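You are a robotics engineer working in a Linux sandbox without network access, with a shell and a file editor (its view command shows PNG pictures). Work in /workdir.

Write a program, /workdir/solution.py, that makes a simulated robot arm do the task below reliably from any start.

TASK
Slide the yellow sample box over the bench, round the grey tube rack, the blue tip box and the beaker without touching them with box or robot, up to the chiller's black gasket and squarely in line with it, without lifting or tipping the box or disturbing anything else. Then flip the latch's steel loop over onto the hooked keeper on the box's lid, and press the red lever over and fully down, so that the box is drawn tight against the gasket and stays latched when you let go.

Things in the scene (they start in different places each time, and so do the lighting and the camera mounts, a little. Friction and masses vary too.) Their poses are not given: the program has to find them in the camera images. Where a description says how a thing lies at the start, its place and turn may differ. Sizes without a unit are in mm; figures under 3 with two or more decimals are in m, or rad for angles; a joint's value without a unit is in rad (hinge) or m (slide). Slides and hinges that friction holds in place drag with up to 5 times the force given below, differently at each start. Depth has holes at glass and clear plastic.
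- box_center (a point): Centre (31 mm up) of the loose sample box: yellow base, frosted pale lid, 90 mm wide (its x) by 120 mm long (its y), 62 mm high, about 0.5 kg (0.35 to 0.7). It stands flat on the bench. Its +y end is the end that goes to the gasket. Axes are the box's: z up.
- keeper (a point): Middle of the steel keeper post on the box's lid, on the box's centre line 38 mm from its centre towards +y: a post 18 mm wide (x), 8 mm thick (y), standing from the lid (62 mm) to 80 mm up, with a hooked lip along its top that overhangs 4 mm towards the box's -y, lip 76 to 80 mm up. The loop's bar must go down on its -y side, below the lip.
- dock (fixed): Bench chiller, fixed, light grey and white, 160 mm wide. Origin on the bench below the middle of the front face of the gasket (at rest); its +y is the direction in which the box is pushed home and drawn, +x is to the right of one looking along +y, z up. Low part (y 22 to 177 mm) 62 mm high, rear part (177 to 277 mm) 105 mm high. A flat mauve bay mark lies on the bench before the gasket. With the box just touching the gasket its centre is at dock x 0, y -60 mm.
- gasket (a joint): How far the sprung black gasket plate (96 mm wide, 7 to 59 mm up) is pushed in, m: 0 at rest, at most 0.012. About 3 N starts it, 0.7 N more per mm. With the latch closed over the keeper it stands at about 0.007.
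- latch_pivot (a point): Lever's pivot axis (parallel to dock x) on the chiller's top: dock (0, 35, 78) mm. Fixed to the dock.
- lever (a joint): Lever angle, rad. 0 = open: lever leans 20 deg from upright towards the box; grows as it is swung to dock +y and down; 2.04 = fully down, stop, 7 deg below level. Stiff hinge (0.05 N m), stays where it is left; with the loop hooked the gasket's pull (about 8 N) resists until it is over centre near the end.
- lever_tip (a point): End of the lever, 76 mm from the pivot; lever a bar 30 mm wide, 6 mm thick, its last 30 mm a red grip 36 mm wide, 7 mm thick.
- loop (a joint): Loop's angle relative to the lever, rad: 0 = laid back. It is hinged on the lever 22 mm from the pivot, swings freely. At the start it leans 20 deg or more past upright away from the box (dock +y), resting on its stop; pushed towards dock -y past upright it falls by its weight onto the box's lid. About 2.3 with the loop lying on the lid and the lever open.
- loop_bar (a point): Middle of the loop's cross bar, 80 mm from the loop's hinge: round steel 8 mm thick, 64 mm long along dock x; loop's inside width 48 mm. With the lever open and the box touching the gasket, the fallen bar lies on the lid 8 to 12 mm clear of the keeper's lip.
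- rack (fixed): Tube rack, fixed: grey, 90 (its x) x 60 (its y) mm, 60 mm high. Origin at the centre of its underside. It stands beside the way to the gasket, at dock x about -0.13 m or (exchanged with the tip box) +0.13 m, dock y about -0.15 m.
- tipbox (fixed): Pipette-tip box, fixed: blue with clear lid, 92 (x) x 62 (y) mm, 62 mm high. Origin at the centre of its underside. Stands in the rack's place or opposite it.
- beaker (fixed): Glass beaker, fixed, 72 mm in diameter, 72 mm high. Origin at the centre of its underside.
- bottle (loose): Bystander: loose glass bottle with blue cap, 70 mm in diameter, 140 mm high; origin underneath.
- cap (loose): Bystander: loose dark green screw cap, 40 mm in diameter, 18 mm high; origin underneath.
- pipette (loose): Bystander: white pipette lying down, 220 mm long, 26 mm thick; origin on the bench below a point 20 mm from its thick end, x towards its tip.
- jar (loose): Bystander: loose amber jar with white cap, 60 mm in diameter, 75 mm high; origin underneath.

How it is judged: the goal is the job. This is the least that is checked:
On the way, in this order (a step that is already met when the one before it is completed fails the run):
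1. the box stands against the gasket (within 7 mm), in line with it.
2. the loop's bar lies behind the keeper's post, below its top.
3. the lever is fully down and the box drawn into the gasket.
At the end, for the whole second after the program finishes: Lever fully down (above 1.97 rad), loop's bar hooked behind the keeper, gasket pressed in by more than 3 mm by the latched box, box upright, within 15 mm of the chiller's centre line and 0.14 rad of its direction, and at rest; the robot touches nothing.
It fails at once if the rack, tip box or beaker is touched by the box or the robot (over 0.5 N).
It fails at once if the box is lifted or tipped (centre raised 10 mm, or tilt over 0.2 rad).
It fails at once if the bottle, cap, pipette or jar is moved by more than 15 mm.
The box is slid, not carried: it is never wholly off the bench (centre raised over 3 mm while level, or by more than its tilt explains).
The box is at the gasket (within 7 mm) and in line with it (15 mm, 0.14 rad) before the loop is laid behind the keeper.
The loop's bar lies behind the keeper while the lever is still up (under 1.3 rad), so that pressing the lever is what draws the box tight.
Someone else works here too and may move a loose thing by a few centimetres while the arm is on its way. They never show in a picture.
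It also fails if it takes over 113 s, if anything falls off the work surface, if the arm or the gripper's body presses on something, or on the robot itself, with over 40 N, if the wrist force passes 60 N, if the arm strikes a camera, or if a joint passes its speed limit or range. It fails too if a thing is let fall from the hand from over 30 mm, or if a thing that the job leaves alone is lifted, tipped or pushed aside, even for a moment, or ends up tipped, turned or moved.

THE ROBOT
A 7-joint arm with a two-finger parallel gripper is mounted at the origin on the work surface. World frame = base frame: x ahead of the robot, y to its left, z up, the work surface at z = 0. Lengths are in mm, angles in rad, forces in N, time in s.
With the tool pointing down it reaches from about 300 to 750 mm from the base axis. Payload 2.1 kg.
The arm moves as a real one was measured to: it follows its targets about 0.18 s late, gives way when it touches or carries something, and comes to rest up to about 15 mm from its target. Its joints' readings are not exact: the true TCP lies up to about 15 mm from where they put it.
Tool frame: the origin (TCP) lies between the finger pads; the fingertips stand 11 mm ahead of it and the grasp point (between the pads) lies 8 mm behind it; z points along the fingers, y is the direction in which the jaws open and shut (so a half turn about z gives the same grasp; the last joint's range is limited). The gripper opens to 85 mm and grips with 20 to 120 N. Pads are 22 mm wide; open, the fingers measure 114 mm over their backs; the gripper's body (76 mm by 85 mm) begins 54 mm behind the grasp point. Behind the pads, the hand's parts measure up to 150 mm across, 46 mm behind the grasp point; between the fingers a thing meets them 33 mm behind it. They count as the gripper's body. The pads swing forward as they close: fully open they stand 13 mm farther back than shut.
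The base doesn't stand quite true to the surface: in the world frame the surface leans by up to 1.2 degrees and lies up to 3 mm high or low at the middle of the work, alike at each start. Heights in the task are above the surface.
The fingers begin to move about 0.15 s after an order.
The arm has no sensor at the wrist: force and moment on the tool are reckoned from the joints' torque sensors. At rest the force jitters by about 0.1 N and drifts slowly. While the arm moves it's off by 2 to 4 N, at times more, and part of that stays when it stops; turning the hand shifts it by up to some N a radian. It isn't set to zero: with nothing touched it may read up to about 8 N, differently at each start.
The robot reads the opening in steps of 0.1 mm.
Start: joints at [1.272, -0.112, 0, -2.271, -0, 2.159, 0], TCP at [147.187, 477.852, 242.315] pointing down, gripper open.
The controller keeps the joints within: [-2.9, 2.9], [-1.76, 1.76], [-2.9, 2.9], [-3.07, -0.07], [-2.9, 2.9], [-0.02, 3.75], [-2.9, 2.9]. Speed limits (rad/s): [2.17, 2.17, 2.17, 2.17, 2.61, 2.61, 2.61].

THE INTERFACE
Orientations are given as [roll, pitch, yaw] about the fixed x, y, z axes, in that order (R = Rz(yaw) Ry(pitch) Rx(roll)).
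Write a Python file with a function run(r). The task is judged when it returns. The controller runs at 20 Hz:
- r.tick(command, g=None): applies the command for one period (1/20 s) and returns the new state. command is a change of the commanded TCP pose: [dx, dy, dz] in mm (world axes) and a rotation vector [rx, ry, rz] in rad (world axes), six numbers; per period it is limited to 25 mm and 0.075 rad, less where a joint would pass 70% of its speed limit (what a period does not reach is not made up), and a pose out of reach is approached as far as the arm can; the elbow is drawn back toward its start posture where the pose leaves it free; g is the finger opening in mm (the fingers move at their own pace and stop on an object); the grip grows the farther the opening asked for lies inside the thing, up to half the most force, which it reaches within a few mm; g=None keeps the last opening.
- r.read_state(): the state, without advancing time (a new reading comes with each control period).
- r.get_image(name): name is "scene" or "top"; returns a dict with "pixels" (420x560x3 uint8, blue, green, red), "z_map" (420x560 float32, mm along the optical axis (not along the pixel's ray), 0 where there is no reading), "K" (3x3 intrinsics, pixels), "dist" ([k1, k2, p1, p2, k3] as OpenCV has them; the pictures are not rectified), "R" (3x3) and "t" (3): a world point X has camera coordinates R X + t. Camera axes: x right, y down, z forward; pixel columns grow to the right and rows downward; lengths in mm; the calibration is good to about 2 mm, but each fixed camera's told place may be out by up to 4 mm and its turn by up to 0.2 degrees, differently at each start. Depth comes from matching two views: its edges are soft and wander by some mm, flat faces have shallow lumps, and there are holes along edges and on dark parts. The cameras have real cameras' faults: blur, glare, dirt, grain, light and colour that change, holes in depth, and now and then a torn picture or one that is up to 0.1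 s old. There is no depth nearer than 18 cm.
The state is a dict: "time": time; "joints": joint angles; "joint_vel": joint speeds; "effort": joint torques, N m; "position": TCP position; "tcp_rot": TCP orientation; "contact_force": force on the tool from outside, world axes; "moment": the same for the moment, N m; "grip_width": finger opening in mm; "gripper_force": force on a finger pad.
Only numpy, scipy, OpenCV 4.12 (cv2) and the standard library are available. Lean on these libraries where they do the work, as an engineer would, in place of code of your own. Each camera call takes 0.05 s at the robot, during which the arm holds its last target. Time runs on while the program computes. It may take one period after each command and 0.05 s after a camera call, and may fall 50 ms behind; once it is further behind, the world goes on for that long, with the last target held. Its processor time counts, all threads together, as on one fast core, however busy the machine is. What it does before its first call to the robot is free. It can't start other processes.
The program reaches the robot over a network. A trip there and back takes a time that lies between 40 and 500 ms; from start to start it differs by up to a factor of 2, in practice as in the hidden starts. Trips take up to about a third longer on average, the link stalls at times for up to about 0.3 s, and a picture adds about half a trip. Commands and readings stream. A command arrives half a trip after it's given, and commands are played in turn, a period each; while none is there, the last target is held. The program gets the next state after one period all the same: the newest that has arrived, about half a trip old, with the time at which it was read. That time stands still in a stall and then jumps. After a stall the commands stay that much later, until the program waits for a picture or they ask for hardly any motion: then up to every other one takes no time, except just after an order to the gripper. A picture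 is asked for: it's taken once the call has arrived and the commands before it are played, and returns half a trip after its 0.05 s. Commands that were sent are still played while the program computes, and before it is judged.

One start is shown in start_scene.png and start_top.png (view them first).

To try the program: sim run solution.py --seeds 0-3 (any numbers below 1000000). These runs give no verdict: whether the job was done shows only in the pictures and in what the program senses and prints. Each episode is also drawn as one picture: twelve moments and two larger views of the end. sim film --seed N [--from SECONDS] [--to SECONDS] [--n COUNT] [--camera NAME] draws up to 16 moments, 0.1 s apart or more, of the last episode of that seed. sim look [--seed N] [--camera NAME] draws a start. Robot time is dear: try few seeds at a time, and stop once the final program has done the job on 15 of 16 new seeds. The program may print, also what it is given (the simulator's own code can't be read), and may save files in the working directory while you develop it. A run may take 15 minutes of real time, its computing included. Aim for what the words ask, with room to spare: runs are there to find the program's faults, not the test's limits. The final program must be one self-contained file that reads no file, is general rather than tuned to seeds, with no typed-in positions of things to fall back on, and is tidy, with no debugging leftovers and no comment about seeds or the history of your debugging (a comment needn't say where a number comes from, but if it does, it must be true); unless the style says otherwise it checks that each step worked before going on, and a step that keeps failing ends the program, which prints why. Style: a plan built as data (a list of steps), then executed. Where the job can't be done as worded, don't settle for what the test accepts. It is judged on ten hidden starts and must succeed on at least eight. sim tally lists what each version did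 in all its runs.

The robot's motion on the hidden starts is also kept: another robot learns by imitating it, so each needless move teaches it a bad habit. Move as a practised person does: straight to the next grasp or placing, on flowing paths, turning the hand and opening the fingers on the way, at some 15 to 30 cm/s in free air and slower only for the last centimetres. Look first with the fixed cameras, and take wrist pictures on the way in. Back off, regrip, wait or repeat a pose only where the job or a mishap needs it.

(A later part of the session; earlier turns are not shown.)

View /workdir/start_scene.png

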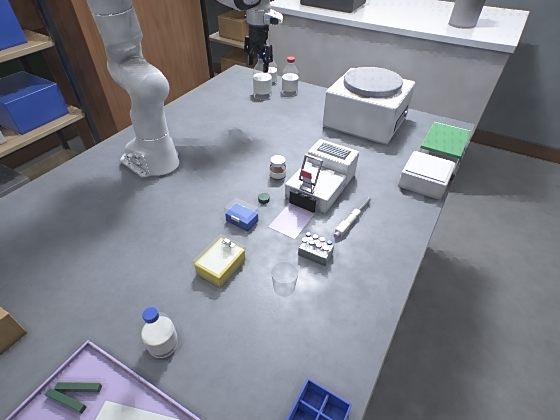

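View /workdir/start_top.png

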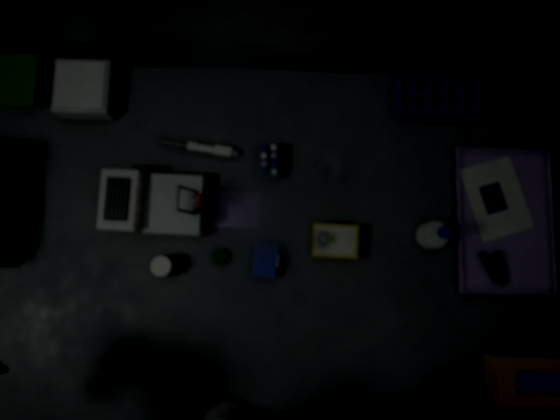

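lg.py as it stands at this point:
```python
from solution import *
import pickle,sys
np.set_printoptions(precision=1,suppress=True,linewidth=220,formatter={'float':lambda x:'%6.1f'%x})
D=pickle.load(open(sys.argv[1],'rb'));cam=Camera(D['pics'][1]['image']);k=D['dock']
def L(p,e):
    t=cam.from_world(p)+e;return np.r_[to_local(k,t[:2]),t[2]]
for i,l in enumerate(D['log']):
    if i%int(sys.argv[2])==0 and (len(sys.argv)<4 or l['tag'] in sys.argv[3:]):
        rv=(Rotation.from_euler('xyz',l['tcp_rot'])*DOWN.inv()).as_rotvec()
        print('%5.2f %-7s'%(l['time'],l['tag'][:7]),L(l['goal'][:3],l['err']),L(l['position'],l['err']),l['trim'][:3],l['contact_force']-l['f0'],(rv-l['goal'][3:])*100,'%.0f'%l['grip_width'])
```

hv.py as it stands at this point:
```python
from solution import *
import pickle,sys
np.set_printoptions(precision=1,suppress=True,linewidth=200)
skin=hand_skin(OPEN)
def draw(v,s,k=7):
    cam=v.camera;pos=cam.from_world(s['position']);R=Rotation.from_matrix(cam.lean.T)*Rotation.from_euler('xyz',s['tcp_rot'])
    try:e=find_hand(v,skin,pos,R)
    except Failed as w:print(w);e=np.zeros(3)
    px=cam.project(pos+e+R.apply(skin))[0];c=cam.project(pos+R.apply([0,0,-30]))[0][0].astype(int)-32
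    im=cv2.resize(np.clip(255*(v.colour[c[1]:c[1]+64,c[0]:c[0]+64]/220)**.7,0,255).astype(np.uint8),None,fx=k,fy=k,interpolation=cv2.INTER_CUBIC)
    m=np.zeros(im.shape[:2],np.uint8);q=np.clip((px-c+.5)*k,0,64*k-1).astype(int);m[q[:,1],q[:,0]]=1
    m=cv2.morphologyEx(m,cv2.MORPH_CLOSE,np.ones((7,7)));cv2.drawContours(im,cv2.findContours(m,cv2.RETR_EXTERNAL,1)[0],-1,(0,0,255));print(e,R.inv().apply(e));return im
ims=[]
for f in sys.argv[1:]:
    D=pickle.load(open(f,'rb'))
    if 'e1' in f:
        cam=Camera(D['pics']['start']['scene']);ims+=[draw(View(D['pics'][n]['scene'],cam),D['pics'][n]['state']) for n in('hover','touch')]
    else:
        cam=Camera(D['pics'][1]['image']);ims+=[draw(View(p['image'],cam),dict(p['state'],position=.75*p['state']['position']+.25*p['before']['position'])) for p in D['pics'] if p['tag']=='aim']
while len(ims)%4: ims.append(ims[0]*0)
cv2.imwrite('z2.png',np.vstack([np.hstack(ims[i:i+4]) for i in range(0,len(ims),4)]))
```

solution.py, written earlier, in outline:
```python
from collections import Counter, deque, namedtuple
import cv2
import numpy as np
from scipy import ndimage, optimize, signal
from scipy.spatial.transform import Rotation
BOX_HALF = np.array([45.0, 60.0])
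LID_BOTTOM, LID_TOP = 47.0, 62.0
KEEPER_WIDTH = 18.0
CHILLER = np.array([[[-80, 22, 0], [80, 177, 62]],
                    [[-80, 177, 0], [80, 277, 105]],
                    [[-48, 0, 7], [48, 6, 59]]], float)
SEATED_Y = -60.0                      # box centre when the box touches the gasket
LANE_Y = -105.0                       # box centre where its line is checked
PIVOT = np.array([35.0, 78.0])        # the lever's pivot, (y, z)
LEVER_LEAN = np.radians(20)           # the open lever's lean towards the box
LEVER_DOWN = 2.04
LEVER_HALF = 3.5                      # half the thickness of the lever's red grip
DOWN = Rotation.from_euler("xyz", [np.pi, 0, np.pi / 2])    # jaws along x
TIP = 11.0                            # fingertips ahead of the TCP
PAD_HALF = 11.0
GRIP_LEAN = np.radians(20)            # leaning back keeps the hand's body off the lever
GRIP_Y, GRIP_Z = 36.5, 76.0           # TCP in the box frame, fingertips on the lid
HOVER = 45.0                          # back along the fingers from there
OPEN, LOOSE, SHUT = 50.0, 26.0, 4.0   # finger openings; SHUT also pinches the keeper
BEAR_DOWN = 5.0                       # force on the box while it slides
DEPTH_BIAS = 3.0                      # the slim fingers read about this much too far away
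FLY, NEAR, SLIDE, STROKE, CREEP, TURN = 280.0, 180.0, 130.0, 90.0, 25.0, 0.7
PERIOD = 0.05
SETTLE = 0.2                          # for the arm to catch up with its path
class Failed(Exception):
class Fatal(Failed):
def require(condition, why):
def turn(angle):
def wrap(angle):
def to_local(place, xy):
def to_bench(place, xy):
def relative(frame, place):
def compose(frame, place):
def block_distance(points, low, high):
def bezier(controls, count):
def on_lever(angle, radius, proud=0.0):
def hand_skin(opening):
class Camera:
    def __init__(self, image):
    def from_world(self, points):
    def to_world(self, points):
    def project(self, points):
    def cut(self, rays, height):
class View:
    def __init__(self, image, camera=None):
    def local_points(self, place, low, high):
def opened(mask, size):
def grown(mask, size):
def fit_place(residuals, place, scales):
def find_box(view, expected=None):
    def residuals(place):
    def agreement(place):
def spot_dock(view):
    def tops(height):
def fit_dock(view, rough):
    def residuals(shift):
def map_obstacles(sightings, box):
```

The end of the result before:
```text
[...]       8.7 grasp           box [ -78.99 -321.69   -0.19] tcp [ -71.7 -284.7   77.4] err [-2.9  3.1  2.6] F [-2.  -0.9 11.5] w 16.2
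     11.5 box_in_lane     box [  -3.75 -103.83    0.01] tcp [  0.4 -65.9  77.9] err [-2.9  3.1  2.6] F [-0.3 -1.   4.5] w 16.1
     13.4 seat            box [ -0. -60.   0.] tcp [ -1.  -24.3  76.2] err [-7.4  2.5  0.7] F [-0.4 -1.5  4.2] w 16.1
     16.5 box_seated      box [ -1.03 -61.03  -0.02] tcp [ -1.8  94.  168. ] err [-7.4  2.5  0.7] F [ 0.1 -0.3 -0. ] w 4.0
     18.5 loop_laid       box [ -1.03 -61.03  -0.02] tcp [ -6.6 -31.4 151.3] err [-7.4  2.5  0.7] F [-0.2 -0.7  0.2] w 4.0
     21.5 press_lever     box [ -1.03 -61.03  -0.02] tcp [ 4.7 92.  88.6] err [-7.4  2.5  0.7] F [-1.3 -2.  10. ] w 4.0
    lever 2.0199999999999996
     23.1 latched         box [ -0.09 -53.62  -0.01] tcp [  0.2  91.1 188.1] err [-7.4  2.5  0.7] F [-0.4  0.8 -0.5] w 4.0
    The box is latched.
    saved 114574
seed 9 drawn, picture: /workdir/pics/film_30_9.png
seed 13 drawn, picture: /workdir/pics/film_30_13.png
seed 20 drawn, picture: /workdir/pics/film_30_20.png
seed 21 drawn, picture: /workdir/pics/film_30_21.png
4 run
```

```bash
cd /workdir; python3 lg.py data/run_129781.pkl 3 | tail -n +22; python3 hv.py data/run_129781.pkl data/run_114574.pkl data/run_97126.pkl data/run_101205.pkl
python3 - <<'E'
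from solution import *
import pickle,glob
for f in sorted(glob.glob('data/run*')):
    D=pickle.load(open(f,'rb'));cam=Camera(D['pics'][1]['image']);o=[]
    for p in D['pics'][1:]:
        view=View(p['image'],cam)
        blue, green, red = cv2.split(cv2.blur(view.colour, (3, 3)))
        yellow = (np.minimum(red, green) - blue > 0.25 * red) & (green > 0.75 * red)
        yellow &= (view.height > 5) & (view.height < LID_TOP)
        labels, count = ndimage.label(opened(view.hole, 3))
        votes = np.bincount(labels[grown(yellow, 7)], minlength=count + 2)[1:]
        o.append(tuple(int(x) for x in np.sort(votes)[-2:]))
    print(f,o)
E
```

View /workdir/z2.png

```text
 3.88 reach   [-111.7 -312.1  135.0] [-124.5 -230.5  172.8] [   1.5   -2.6   -0.2] [  -2.1   -0.3    1.8] [  -0.1   -4.7   -6.6] 50
 4.01 reach   [-110.1 -328.9  128.1] [-118.8 -266.5  161.8] [   1.7   -2.8   -0.8] [  -1.8   -1.4    1.6] [  -1.6   -3.7   -5.3] 50
 4.17 reach   [-109.1 -341.6  122.8] [-115.3 -301.8  144.2] [   1.9   -2.7   -1.6] [  -0.9   -1.3    1.5] [  -2.6   -1.4   -3.7] 50
 4.33 reach   [-108.4 -349.9  119.3] [-114.0 -323.9  130.7] [   2.2   -2.5   -2.0] [  -0.7   -0.2    1.8] [  -2.8    0.3   -2.6] 50
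 4.47 reach   [-108.3 -351.9  118.5] [-111.5 -338.2  122.2] [   2.7   -2.6   -1.9] [  -2.1   -0.5    2.0] [  -2.2    0.7   -1.9] 50
 4.62 reach   [-108.3 -351.9  118.5] [-108.0 -347.4  117.3] [   3.0   -2.7   -1.6] [  -0.6   -1.6    1.5] [  -1.3    0.2   -1.4] 50
 5.21 grasp   [-108.7 -351.1  113.6] [-103.1 -354.3  104.1] [   2.7   -2.8   -0.9] [  -0.2   -0.5    0.9] [   0.9    0.1    1.9] 50
 5.35 grasp   [-108.9 -350.1  111.5] [-102.9 -355.1  104.1] [   1.4   -2.1    1.3] [  -0.4    0.1    0.6] [   1.0   -0.0    1.9] 50
 5.53 grasp   [-109.3 -347.7  105.6] [-102.6 -354.7  104.1] [   0.0   -1.3    3.4] [  -0.3    0.8    0.7] [   1.1    0.0    2.2] 50
 5.66 grasp   [-109.9 -345.2   98.5] [-103.0 -353.4  103.8] [  -1.4   -0.4    5.1] [   0.5    0.5    0.4] [   1.4    0.3    2.8] 50
 5.82 grasp   [-110.5 -342.9   91.6] [-104.1 -350.8  101.4] [  -2.7    0.5    5.7] [  -0.4   -0.2   -0.4] [   1.9    0.7    2.7] 50
 5.96 grasp   [-110.9 -341.0   86.1] [-106.9 -347.0   95.7] [  -3.7    1.2    6.0] [   0.2   -0.1    0.2] [   1.8    0.9    2.3] 50
 6.12 grasp   [-111.2 -339.7   82.3] [-110.9 -341.7   88.7] [  -4.1    1.5    6.1] [   0.7    0.1   -0.2] [   1.6    0.9    1.7] 50
 6.28 grasp   [-111.5 -338.5   78.7] [-114.4 -337.0   83.4] [  -3.8    1.3    6.1] [   0.1    1.0    1.3] [   1.3    0.8    1.2] 50
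 6.41 grasp   [-111.8 -337.3   75.2] [-116.2 -334.4   80.8] [  -3.0    0.5    6.0] [   0.8    1.0    0.7] [   1.1    0.6    0.7] 50
 6.57 grasp   [-112.1 -336.1   71.7] [-116.9 -332.7   78.4] [  -1.9   -0.5    5.7] [   0.3   -0.7    0.3] [   0.8    0.2    0.3] 50
 6.72 grasp   [-112.4 -334.9   68.1] [-116.9 -331.8   75.1] [  -0.7   -1.5    5.2] [   0.3   -0.2    0.3] [   0.5   -0.1    0.0] 50
 6.87 grasp   [-112.7 -333.7   64.6] [-116.6 -331.2   72.6] [   0.4   -2.5    4.8] [  -1.6   -0.1    5.8] [   0.3   -0.3   -0.1] 50
 7.01 grasp   [-116.7 -331.2   72.7] [-116.6 -331.2   72.6] [   3.9   -3.6   -6.6] [  -2.3    0.3    6.0] [   0.0   -0.1   -0.0] 50
 7.17 grasp   [-116.7 -331.2   72.7] [-116.6 -331.2   72.5] [   0.0    0.0   -7.5] [  -2.8   -0.1    7.2] [   0.2   -0.2    0.0] 50
 7.31 grasp   [-116.7 -331.2   72.7] [-116.7 -331.2   72.5] [  -0.0    0.0   -7.0] [  -2.0   -1.1    6.5] [   0.3   -0.3    0.1] 50
 7.47 grasp   [-116.7 -331.2   72.7] [-114.6 -330.9   74.9] [  -0.3   -0.1   -6.4] [  -1.8    0.7   10.0] [   0.4   -1.1    0.4] 28
 7.62 slide   [-114.4 -330.7   75.6] [-114.6 -330.8   75.5] [  -2.9   -0.5   -8.4] [   1.9   -1.7    7.1] [   0.1   -0.0    0.1] 16
 7.76 slide   [-111.4 -327.3   75.6] [-114.7 -330.7   75.6] [  -2.8   -0.6   -8.0] [   1.7   -1.2    7.1] [   0.3   -0.0    0.7] 16
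 7.92 slide   [-101.6 -316.1   75.6] [-115.0 -330.4   75.6] [  -2.8   -0.6   -7.5] [   2.0   -1.9    6.7] [   0.3    0.6    2.6] 16
 8.06 slide   [ -89.1 -301.2   75.6] [-114.4 -329.0   75.6] [  -2.6   -0.7   -7.1] [  -1.6   -2.5    6.8] [   0.2    1.3    4.4] 16
 8.19 slide   [ -76.8 -286.1   75.6] [-109.5 -321.7   75.6] [  -2.4   -0.8   -6.6] [  -3.1   -3.5    7.5] [   0.5    2.1    5.1] 16
 8.38 slide   [ -64.6 -271.0   75.6] [ -94.3 -302.8   75.7] [  -2.2   -1.2   -6.1] [  -1.9   -3.2    7.0] [   0.3    2.6    5.0] 16
 8.51 slide   [ -52.6 -255.6   75.6] [ -82.7 -288.4   75.8] [  -2.0   -1.6   -5.7] [  -0.3   -1.6    4.8] [  -0.2    3.1    5.7] 16
 8.67 slide   [ -41.0 -239.9   75.6] [ -69.8 -271.5   76.1] [  -1.7   -1.8   -5.8] [  -1.3   -1.4    3.2] [  -0.6    3.2    5.9] 16
 8.81 slide   [ -30.3 -223.6   75.6] [ -58.9 -256.6   76.2] [  -1.3   -2.2   -6.3] [  -0.9   -1.6    2.5] [  -0.7    3.1    6.0] 16
 8.97 slide   [ -20.8 -206.6   75.6] [ -47.1 -240.6   76.2] [  -0.7   -2.4   -6.8] [  -0.4   -2.3    2.4] [  -0.7    2.7    5.5] 16
 9.12 slide   [ -13.2 -188.7   75.6] [ -35.6 -224.4   76.1] [  -0.4   -2.9   -7.4] [  -1.4   -1.6    2.9] [  -0.8    2.2    4.6] 16
 9.25 slide   [  -7.8 -170.1   75.6] [ -26.9 -211.0   76.1] [  -0.0   -3.3   -7.8] [  -1.4   -1.6    4.5] [  -0.8    1.8    4.1] 16
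 9.40 slide   [  -4.6 -150.9   75.6] [ -17.3 -194.0   76.2] [   0.3   -3.6   -8.1] [   0.3   -2.1    4.7] [  -0.7    1.3    3.1] 16
 9.56 slide   [  -2.8 -131.5   75.6] [  -8.9 -175.7   76.1] [   0.3   -3.8   -8.0] [   0.4   -2.7    8.4] [  -0.5    0.7    2.3] 16
 9.71 slide   [  -2.0 -112.0   75.6] [  -3.1 -158.3   76.2] [   0.2   -3.8   -7.4] [  -0.2   -3.4    8.2] [  -0.3    0.2    1.6] 16
 9.86 slide   [  -1.7  -92.5   75.6] [   0.2 -139.6   76.2] [  -0.2   -3.8   -6.7] [   0.3   -2.4    8.6] [  -0.2   -0.1    1.2] 16
10.02 slide   [  -1.6  -74.0   75.6] [   1.5 -118.7   76.3] [  -0.7   -3.7   -6.0] [   0.6   -2.9    7.7] [  -0.1   -0.3    0.9] 16
10.18 slide   [  -1.6  -63.3   75.6] [   1.8  -97.4   76.3] [  -1.1   -3.6   -5.4] [   1.3   -2.3    6.2] [  -0.0   -0.3    0.8] 16
10.30 slide   [  -1.6  -61.5   75.6] [   1.4  -81.2   76.4] [  -1.6   -3.8   -4.9] [   1.2   -1.8    6.2] [   0.0   -0.3    0.8] 16
10.47 slide   [  -1.6  -61.5   75.6] [   0.1  -66.4   76.4] [  -2.0   -3.7   -4.5] [   0.7   -0.4    4.9] [  -0.0   -0.1    0.9] 16
10.93 seat    [  -5.2  -75.5   75.9] [  -5.2  -75.7   75.9] [  -3.8    0.1   -5.2] [   1.5   -1.5    4.5] [   0.0   -0.0   -0.0] 16
11.08 seat    [  -4.7  -72.5   75.9] [  -5.2  -75.7   75.9] [  -3.8    0.0   -5.3] [   1.4   -1.6    4.5] [   0.0    0.1    0.3] 16
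11.23 seat    [  -3.7  -65.9   75.9] [  -5.2  -75.7   75.9] [  -3.8    0.0   -5.5] [   1.3   -1.6    4.7] [   0.0    0.2    1.0] 16
11.39 seat    [  -2.6  -58.5   75.9] [  -5.3  -75.2   75.9] [  -3.8    0.0   -5.5] [   1.3   -2.4    5.5] [   0.1    0.3    1.2] 16
11.53 seat    [  -1.5  -51.1   75.9] [  -5.1  -72.0   75.9] [  -3.7    0.2   -5.4] [   0.4   -2.7    6.7] [   0.0    0.4    1.0] 16
11.68 seat    [  -0.5  -44.1   75.9] [  -4.5  -64.2   75.9] [  -3.6    0.5   -5.1] [   1.3   -1.9    6.4] [  -0.0    0.4    0.9] 16
11.82 seat    [  -0.0  -38.9   75.9] [  -3.5  -55.7   76.0] [  -3.3    0.6   -4.9] [   0.3   -2.3    6.5] [  -0.1    0.4    0.6] 16
11.98 seat    [   0.0  -35.1   75.9] [  -2.5  -47.5   76.0] [  -3.0    0.5   -4.6] [   0.1   -2.0    6.1] [  -0.1    0.3    0.2] 16
12.13 seat    [   0.0  -31.3   75.9] [  -2.0  -42.4   76.0] [  -2.7    0.4   -4.4] [   0.8   -2.9    6.0] [  -0.1    0.3    0.2] 16
12.29 seat    [   0.0  -27.6   75.9] [  -1.9  -39.5   76.0] [  -2.3    0.6   -4.3] [   0.3   -3.3    6.1] [  -0.1    0.3    0.3] 16
12.44 seat    [   0.0  -23.8   75.9] [  -1.7  -36.8   76.1] [  -1.9    1.2   -4.1] [  -1.0   -1.9    5.6] [  -0.1    0.3    0.4] 16
12.57 seat    [   0.0  -20.1   75.9] [  -1.5  -33.7   76.1] [  -1.6    1.9   -4.0] [   0.2   -1.8    4.8] [  -0.0    0.3    0.4] 16
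12.72 seat    [   0.0  -16.3   75.9] [  -1.1  -29.4   76.1] [  -1.4    2.6   -4.0] [  -0.6   -2.4    5.6] [  -0.0    0.2    0.4] 16
12.89 seat    [   0.0  -13.1   75.9] [  -0.7  -24.0   76.1] [  -1.2    3.1   -3.9] [   1.1   -2.9    5.2] [  -0.0    0.2    0.3] 16
13.03 go_behi [  -0.7  -24.0   76.1] [  -0.5  -20.5   76.1] [  -0.2    3.5   -1.0] [  -0.7   -4.2    4.6] [  -0.1   -0.1   -0.2] 16
13.18 go_behi [  -0.7  -24.1   76.6] [  -0.4  -20.5   76.2] [  -0.0   -0.5   -0.0] [  -0.7   -3.4    4.5] [  -0.2   -0.3   -0.5] 16
13.31 go_behi [  -0.5  -25.9   81.8] [  -0.4  -20.7   76.2] [  -0.0   -1.3   -0.0] [   0.3   -0.6    3.5] [  -0.1   -0.7   -0.9] 16
13.48 go_behi [  -0.3  -29.7   93.2] [  -1.0  -21.3   76.2] [  -0.1   -2.0   -0.1] [  -0.8    1.7    2.7] [   0.4   -1.4   -1.8] 23
13.64 go_behi [  -0.0  -32.9  108.0] [  -2.7  -21.9   77.0] [   0.1   -2.5   -0.0] [  -0.2    1.1   -0.2] [   1.7   -1.4   -2.6] 26
13.78 go_behi [   0.0  -32.5  129.8] [  -2.4  -25.7   84.6] [   0.6   -3.0    0.1] [   0.1    0.7   -1.7] [   5.1   -0.5   -2.2] 26
13.93 go_behi [   0.0  -29.6  156.2] [   2.4  -31.8  100.7] [   0.7   -3.1    0.2] [   0.2    0.6   -1.0] [   9.3   -0.0   -0.0] 26
14.07 go_behi [   0.0  -26.0  182.5] [   6.6  -35.7  121.2] [   0.2   -3.0    0.3] [   1.2    0.5   -1.7] [  11.4    0.2    1.3] 26
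14.23 go_behi [   0.0  -15.1  201.2] [   8.2  -32.1  150.9] [  -0.5   -2.8    0.2] [  -0.4    1.3   -1.0] [  10.8    0.1    1.7] 26
14.36 go_behi [   0.0    7.9  207.4] [   6.9  -25.5  176.0] [  -1.3   -2.8    0.2] [   0.2    1.1   -0.3] [  10.7   -0.0    1.9] 26
14.54 go_behi [  -0.0   34.7  209.6] [   3.9  -11.9  203.6] [  -1.9   -2.9    0.2] [   1.2   -0.2   -0.7] [   9.1   -0.4    1.7] 25
14.68 go_behi [  -0.0   61.6  211.6] [   2.1   10.0  208.7] [  -2.3   -2.8    0.1] [   1.2    0.0   -0.2] [   9.1   -0.4    1.4] 5
14.83 go_behi [   0.0   83.7  210.8] [  -1.4   39.8  208.3] [  -2.4   -3.0    0.1] [   0.4    1.4   -0.5] [   8.2   -0.1    1.4] 4
14.98 go_behi [  -0.0   92.7  202.0] [  -3.5   67.5  209.5] [  -2.2   -2.7    0.3] [   0.5    0.7   -1.5] [   5.3   -0.2    1.3] 4
15.14 go_behi [  -0.0   94.5  188.9] [  -4.5   92.1  209.8] [  -1.8   -2.6    0.5] [   1.2    1.6    0.1] [   2.1   -0.4    1.3] 4
15.29 go_behi [  -0.0   95.5  177.7] [  -6.4  101.4  201.8] [  -0.9   -3.4   -0.0] [  -0.6    1.1   -0.4] [   1.0    0.5    1.3] 4
15.43 go_behi [  -0.0   96.0  173.3] [  -5.7   98.7  189.9] [   0.2   -4.7   -0.1] [  -0.5    1.8   -0.4] [   0.8    1.6    0.8] 4
15.94 flip_lo [  -0.0   95.9  173.0] [  -0.6   94.1  167.9] [   1.0   -5.1   -0.2] [   1.1    1.1    1.0] [   0.4    2.2    0.1] 4
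16.10 flip_lo [  -0.0   92.7  173.2] [  -0.6   94.2  167.9] [   1.2   -4.7    0.9] [   1.1    1.4    1.0] [   0.4    2.2    0.1] 4
16.25 flip_lo [  -0.0   82.4  173.8] [  -0.2   93.8  167.9] [   1.3   -4.3    2.1] [   1.1    1.8   -0.0] [   0.4    2.1    0.0] 4
16.40 flip_lo [  -0.0   69.0  174.6] [   1.3   90.9  168.1] [   1.3   -4.2    3.2] [  -0.3    2.1   -0.4] [   0.3    1.8   -0.5] 4
16.52 flip_lo [  -0.0   55.2  175.4] [   3.5   83.2  169.2] [   0.9   -4.3    4.2] [   0.1    1.6   -0.4] [  -0.0    1.5   -1.7] 4
16.70 flip_lo [  -0.0   37.1  176.2] [   3.6   67.0  171.6] [   0.2   -4.3    4.9] [   1.4    1.9   -1.6] [  -0.6    0.9   -3.0] 4
16.84 flip_lo [   0.0   12.2  177.0] [   1.1   52.9  174.1] [  -0.2   -4.2    5.3] [   0.2    1.6   -1.6] [  -1.0    0.4   -3.0] 4
16.98 flip_lo [  -0.0  -10.6  175.5] [  -0.6   34.9  176.4] [  -0.3   -4.1    5.4] [   1.1    2.7   -1.1] [  -1.3    0.0   -2.6] 4
17.14 flip_lo [  -0.0  -20.9  166.9] [  -1.2    6.0  177.8] [  -0.2   -4.2    5.4] [  -0.1    2.0   -1.5] [  -1.8   -0.2   -2.0] 4
17.29 flip_lo [  -0.0  -23.1  155.2] [  -1.5  -21.6  177.0] [  -0.1   -4.4    5.2] [   1.3    0.3   -0.3] [  -2.1   -0.4   -1.6] 4
17.43 flip_lo [   0.0  -23.9  149.6] [  -3.3  -32.5  170.8] [   0.2   -3.0    4.4] [  -0.1    1.4   -0.6] [  -2.2   -0.8   -1.4] 4
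17.59 flip_lo [   0.0  -24.0  149.0] [  -6.7  -31.5  159.5] [   1.0   -1.1    4.0] [   1.3    2.1   -1.3] [  -2.1   -0.9   -1.1] 4
18.06 press_l [  -0.0  -22.5  149.1] [  -8.1  -28.8  150.9] [   2.5    0.3    3.7] [   0.2   -1.2   -0.3] [  -1.7   -0.6   -0.4] 4
18.19 press_l [   0.0  -14.5  149.4] [  -8.1  -28.7  150.9] [   4.3    1.4    3.3] [   0.1   -1.4   -0.1] [  -1.7   -0.6   -0.4] 4
18.36 press_l [   0.0   -1.5  150.0] [  -8.2  -26.8  150.9] [   6.1    2.5    2.9] [  -0.4   -0.9   -0.6] [  -1.4   -0.5   -0.3] 4
18.51 press_l [  -0.0   12.0  150.6] [  -8.3  -17.9  151.2] [   7.8    2.8    2.5] [  -0.1   -2.4   -0.3] [  -0.9   -0.6    0.7] 4
18.66 press_l [  -0.0   25.4  150.9] [  -6.1   -2.3  152.6] [   9.1    3.0    2.1] [  -0.9   -2.7    2.5] [  -0.2   -1.1    2.6] 4
18.81 press_l [   0.0   38.8  149.6] [  -2.7   11.0  153.4] [  10.0    3.2    1.7] [  -1.4   -1.4    0.3] [  -0.0   -1.5    3.4] 4
18.97 press_l [   0.0   51.6  145.8] [   1.6   24.8  152.3] [  10.2    3.2    1.3] [  -0.7   -2.8    1.3] [   0.3   -1.8    3.3] 4
19.12 press_l [  -0.0   63.2  139.3] [   5.4   38.7  149.8] [   9.7    3.3    1.1] [  -0.4   -2.4    0.4] [   0.5   -1.7    2.9] 4
19.27 press_l [  -0.0   73.3  130.5] [   7.0   51.8  144.5] [   8.7    3.3    1.1] [  -1.0   -3.7    1.2] [   0.6   -1.2    2.4] 4
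19.40 press_l [  -0.0   81.4  119.9] [   6.9   60.9  138.3] [   7.5    3.4    1.3] [   0.1   -3.4    0.1] [   0.6   -0.5    1.7] 4
19.56 press_l [  -0.0   87.1  107.8] [   6.9   69.9  130.0] [   6.4    3.7    1.6] [   1.1   -3.4    0.9] [   0.5    0.4    1.0] 4
19.72 press_l [  -0.0   90.1   96.8] [   6.4   78.7  119.7] [   5.2    4.0    1.8] [   1.6   -2.5    0.8] [   0.5    0.7    0.5] 4
19.86 press_l [  -0.0   90.9   90.5] [   5.7   85.9  108.7] [   4.2    4.3    1.9] [   0.5   -2.3    1.7] [   0.6    0.8    0.3] 4
20.01 press_l [  -0.0   90.9   86.6] [   5.0   91.5   96.9] [   3.2    4.3    1.9] [   0.4   -2.0    0.8] [   0.7    0.9    0.2] 4
20.15 press_l [   0.0   90.9   82.9] [   4.6   93.7   89.6] [   2.3    3.8    1.8] [  -0.3   -1.0    0.5] [   0.7    1.1    0.2] 4
20.30 press_l [   0.0   90.9   79.1] [   4.8   93.9   88.4] [   1.3    3.2    1.7] [  -2.6   -2.0    4.4] [   0.7    1.0    0.1] 4
20.45 press_l [   0.0   90.9   75.4] [   4.8   93.8   88.4] [   0.2    2.5    1.5] [  -2.3   -2.4    4.8] [   0.7    1.0   -0.1] 4
20.60 press_l [  -0.0   90.9   71.6] [   4.8   93.8   88.1] [  -0.8    1.8    0.6] [  -3.1   -2.7    8.9] [   0.7    0.9   -0.2] 4
20.77 withdra [   4.8   93.9   88.0] [   4.8   93.9   87.8] [  -4.8   -1.3  -15.0] [  -4.8   -3.8   13.0] [  -0.0   -0.0   -0.0] 4
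20.90 withdra [   4.8   93.9   88.0] [   4.7   93.9   87.7] [   0.0    0.0   -0.0] [  -5.7   -3.5   15.6] [  -0.1   -0.3   -0.1] 4
21.06 withdra [   4.6   93.9   90.9] [   4.7   93.9   88.0] [   0.0    0.0    0.1] [  -4.1   -2.7   10.6] [  -0.1   -0.6   -0.1] 4
21.21 withdra [   3.9   93.9  106.9] [   4.7   93.9   88.5] [   0.0   -0.0    0.0] [  -1.5   -1.5    2.1] [   0.0   -0.3   -0.2] 4
21.37 withdra [   2.6   93.9  132.9] [   5.5   94.1   89.5] [   0.0   -0.0    0.0] [  -1.2   -1.2   -1.4] [   0.2   -0.1   -0.3] 4
21.51 withdra [   1.3   93.9  159.6] [   7.2   94.4   97.4] [  -0.2   -0.1    0.0] [   0.4   -0.6   -1.9] [   0.2    0.5   -0.3] 4
21.66 withdra [   0.3   93.9  179.8] [   7.6   94.3  122.5] [  -0.6   -0.2    0.3] [   0.1   -0.7   -1.9] [   0.1    0.8   -0.4] 4
21.81 withdra [   0.0   93.9  185.8] [   5.0   93.7  155.4] [  -1.0   -0.2    0.3] [   0.2   -0.8    0.4] [   0.0    0.5   -0.3] 4
[-0.6  1.1 -4. ] [-0.1 -0.3  4.2]
[-2.7  2.9  2.8] [ 2.9 -3.3 -2. ]
[-1.4  2.5  2.4] [ 2.8 -1.9 -1.6]
[-1.4  3.9  1.3] [ 3.7 -2.3 -0.1]
[-1.3  3.8  1.4] [ 3.7 -2.2 -0.2]
[-1.6  4.1  1. ] [ 3.8 -2.5  0.2]
[-3.8  4.  -0.7] [ 4.4 -2.6  2.3]
[-2.6  4.5 -5.5] [ 1.6 -3.7  6.4]
data/run_101205.pkl [(0, 250), (0, 259), (8, 223), (0, 221), (0, 217), (0, 220)]
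data/run_114574.pkl [(0, 51), (0, 13), (0, 16), (0, 0), (0, 15), (0, 22), (0, 173), (0, 181), (0, 174), (0, 174)]
data/run_115757.pkl [(6, 263), (30, 263), (0, 259), (0, 268), (1, 266), (0, 263), (0, 258), (0, 220), (19, 221), (0, 209), (0, 219)]
data/run_129781.pkl [(0, 241), (0, 238), (0, 191), (0, 205), (0, 210), (0, 200)]
data/run_137792.pkl [(0, 260), (0, 262), (0, 218), (0, 217), (0, 221), (0, 213)]
data/run_94482.pkl [(0, 226), (0, 219), (0, 104), (0, 178), (0, 176), (0, 169)]
data/run_97126.pkl [(0, 222), (0, 224), (0, 132), (0, 182), (0, 196), (0, 153)]
```

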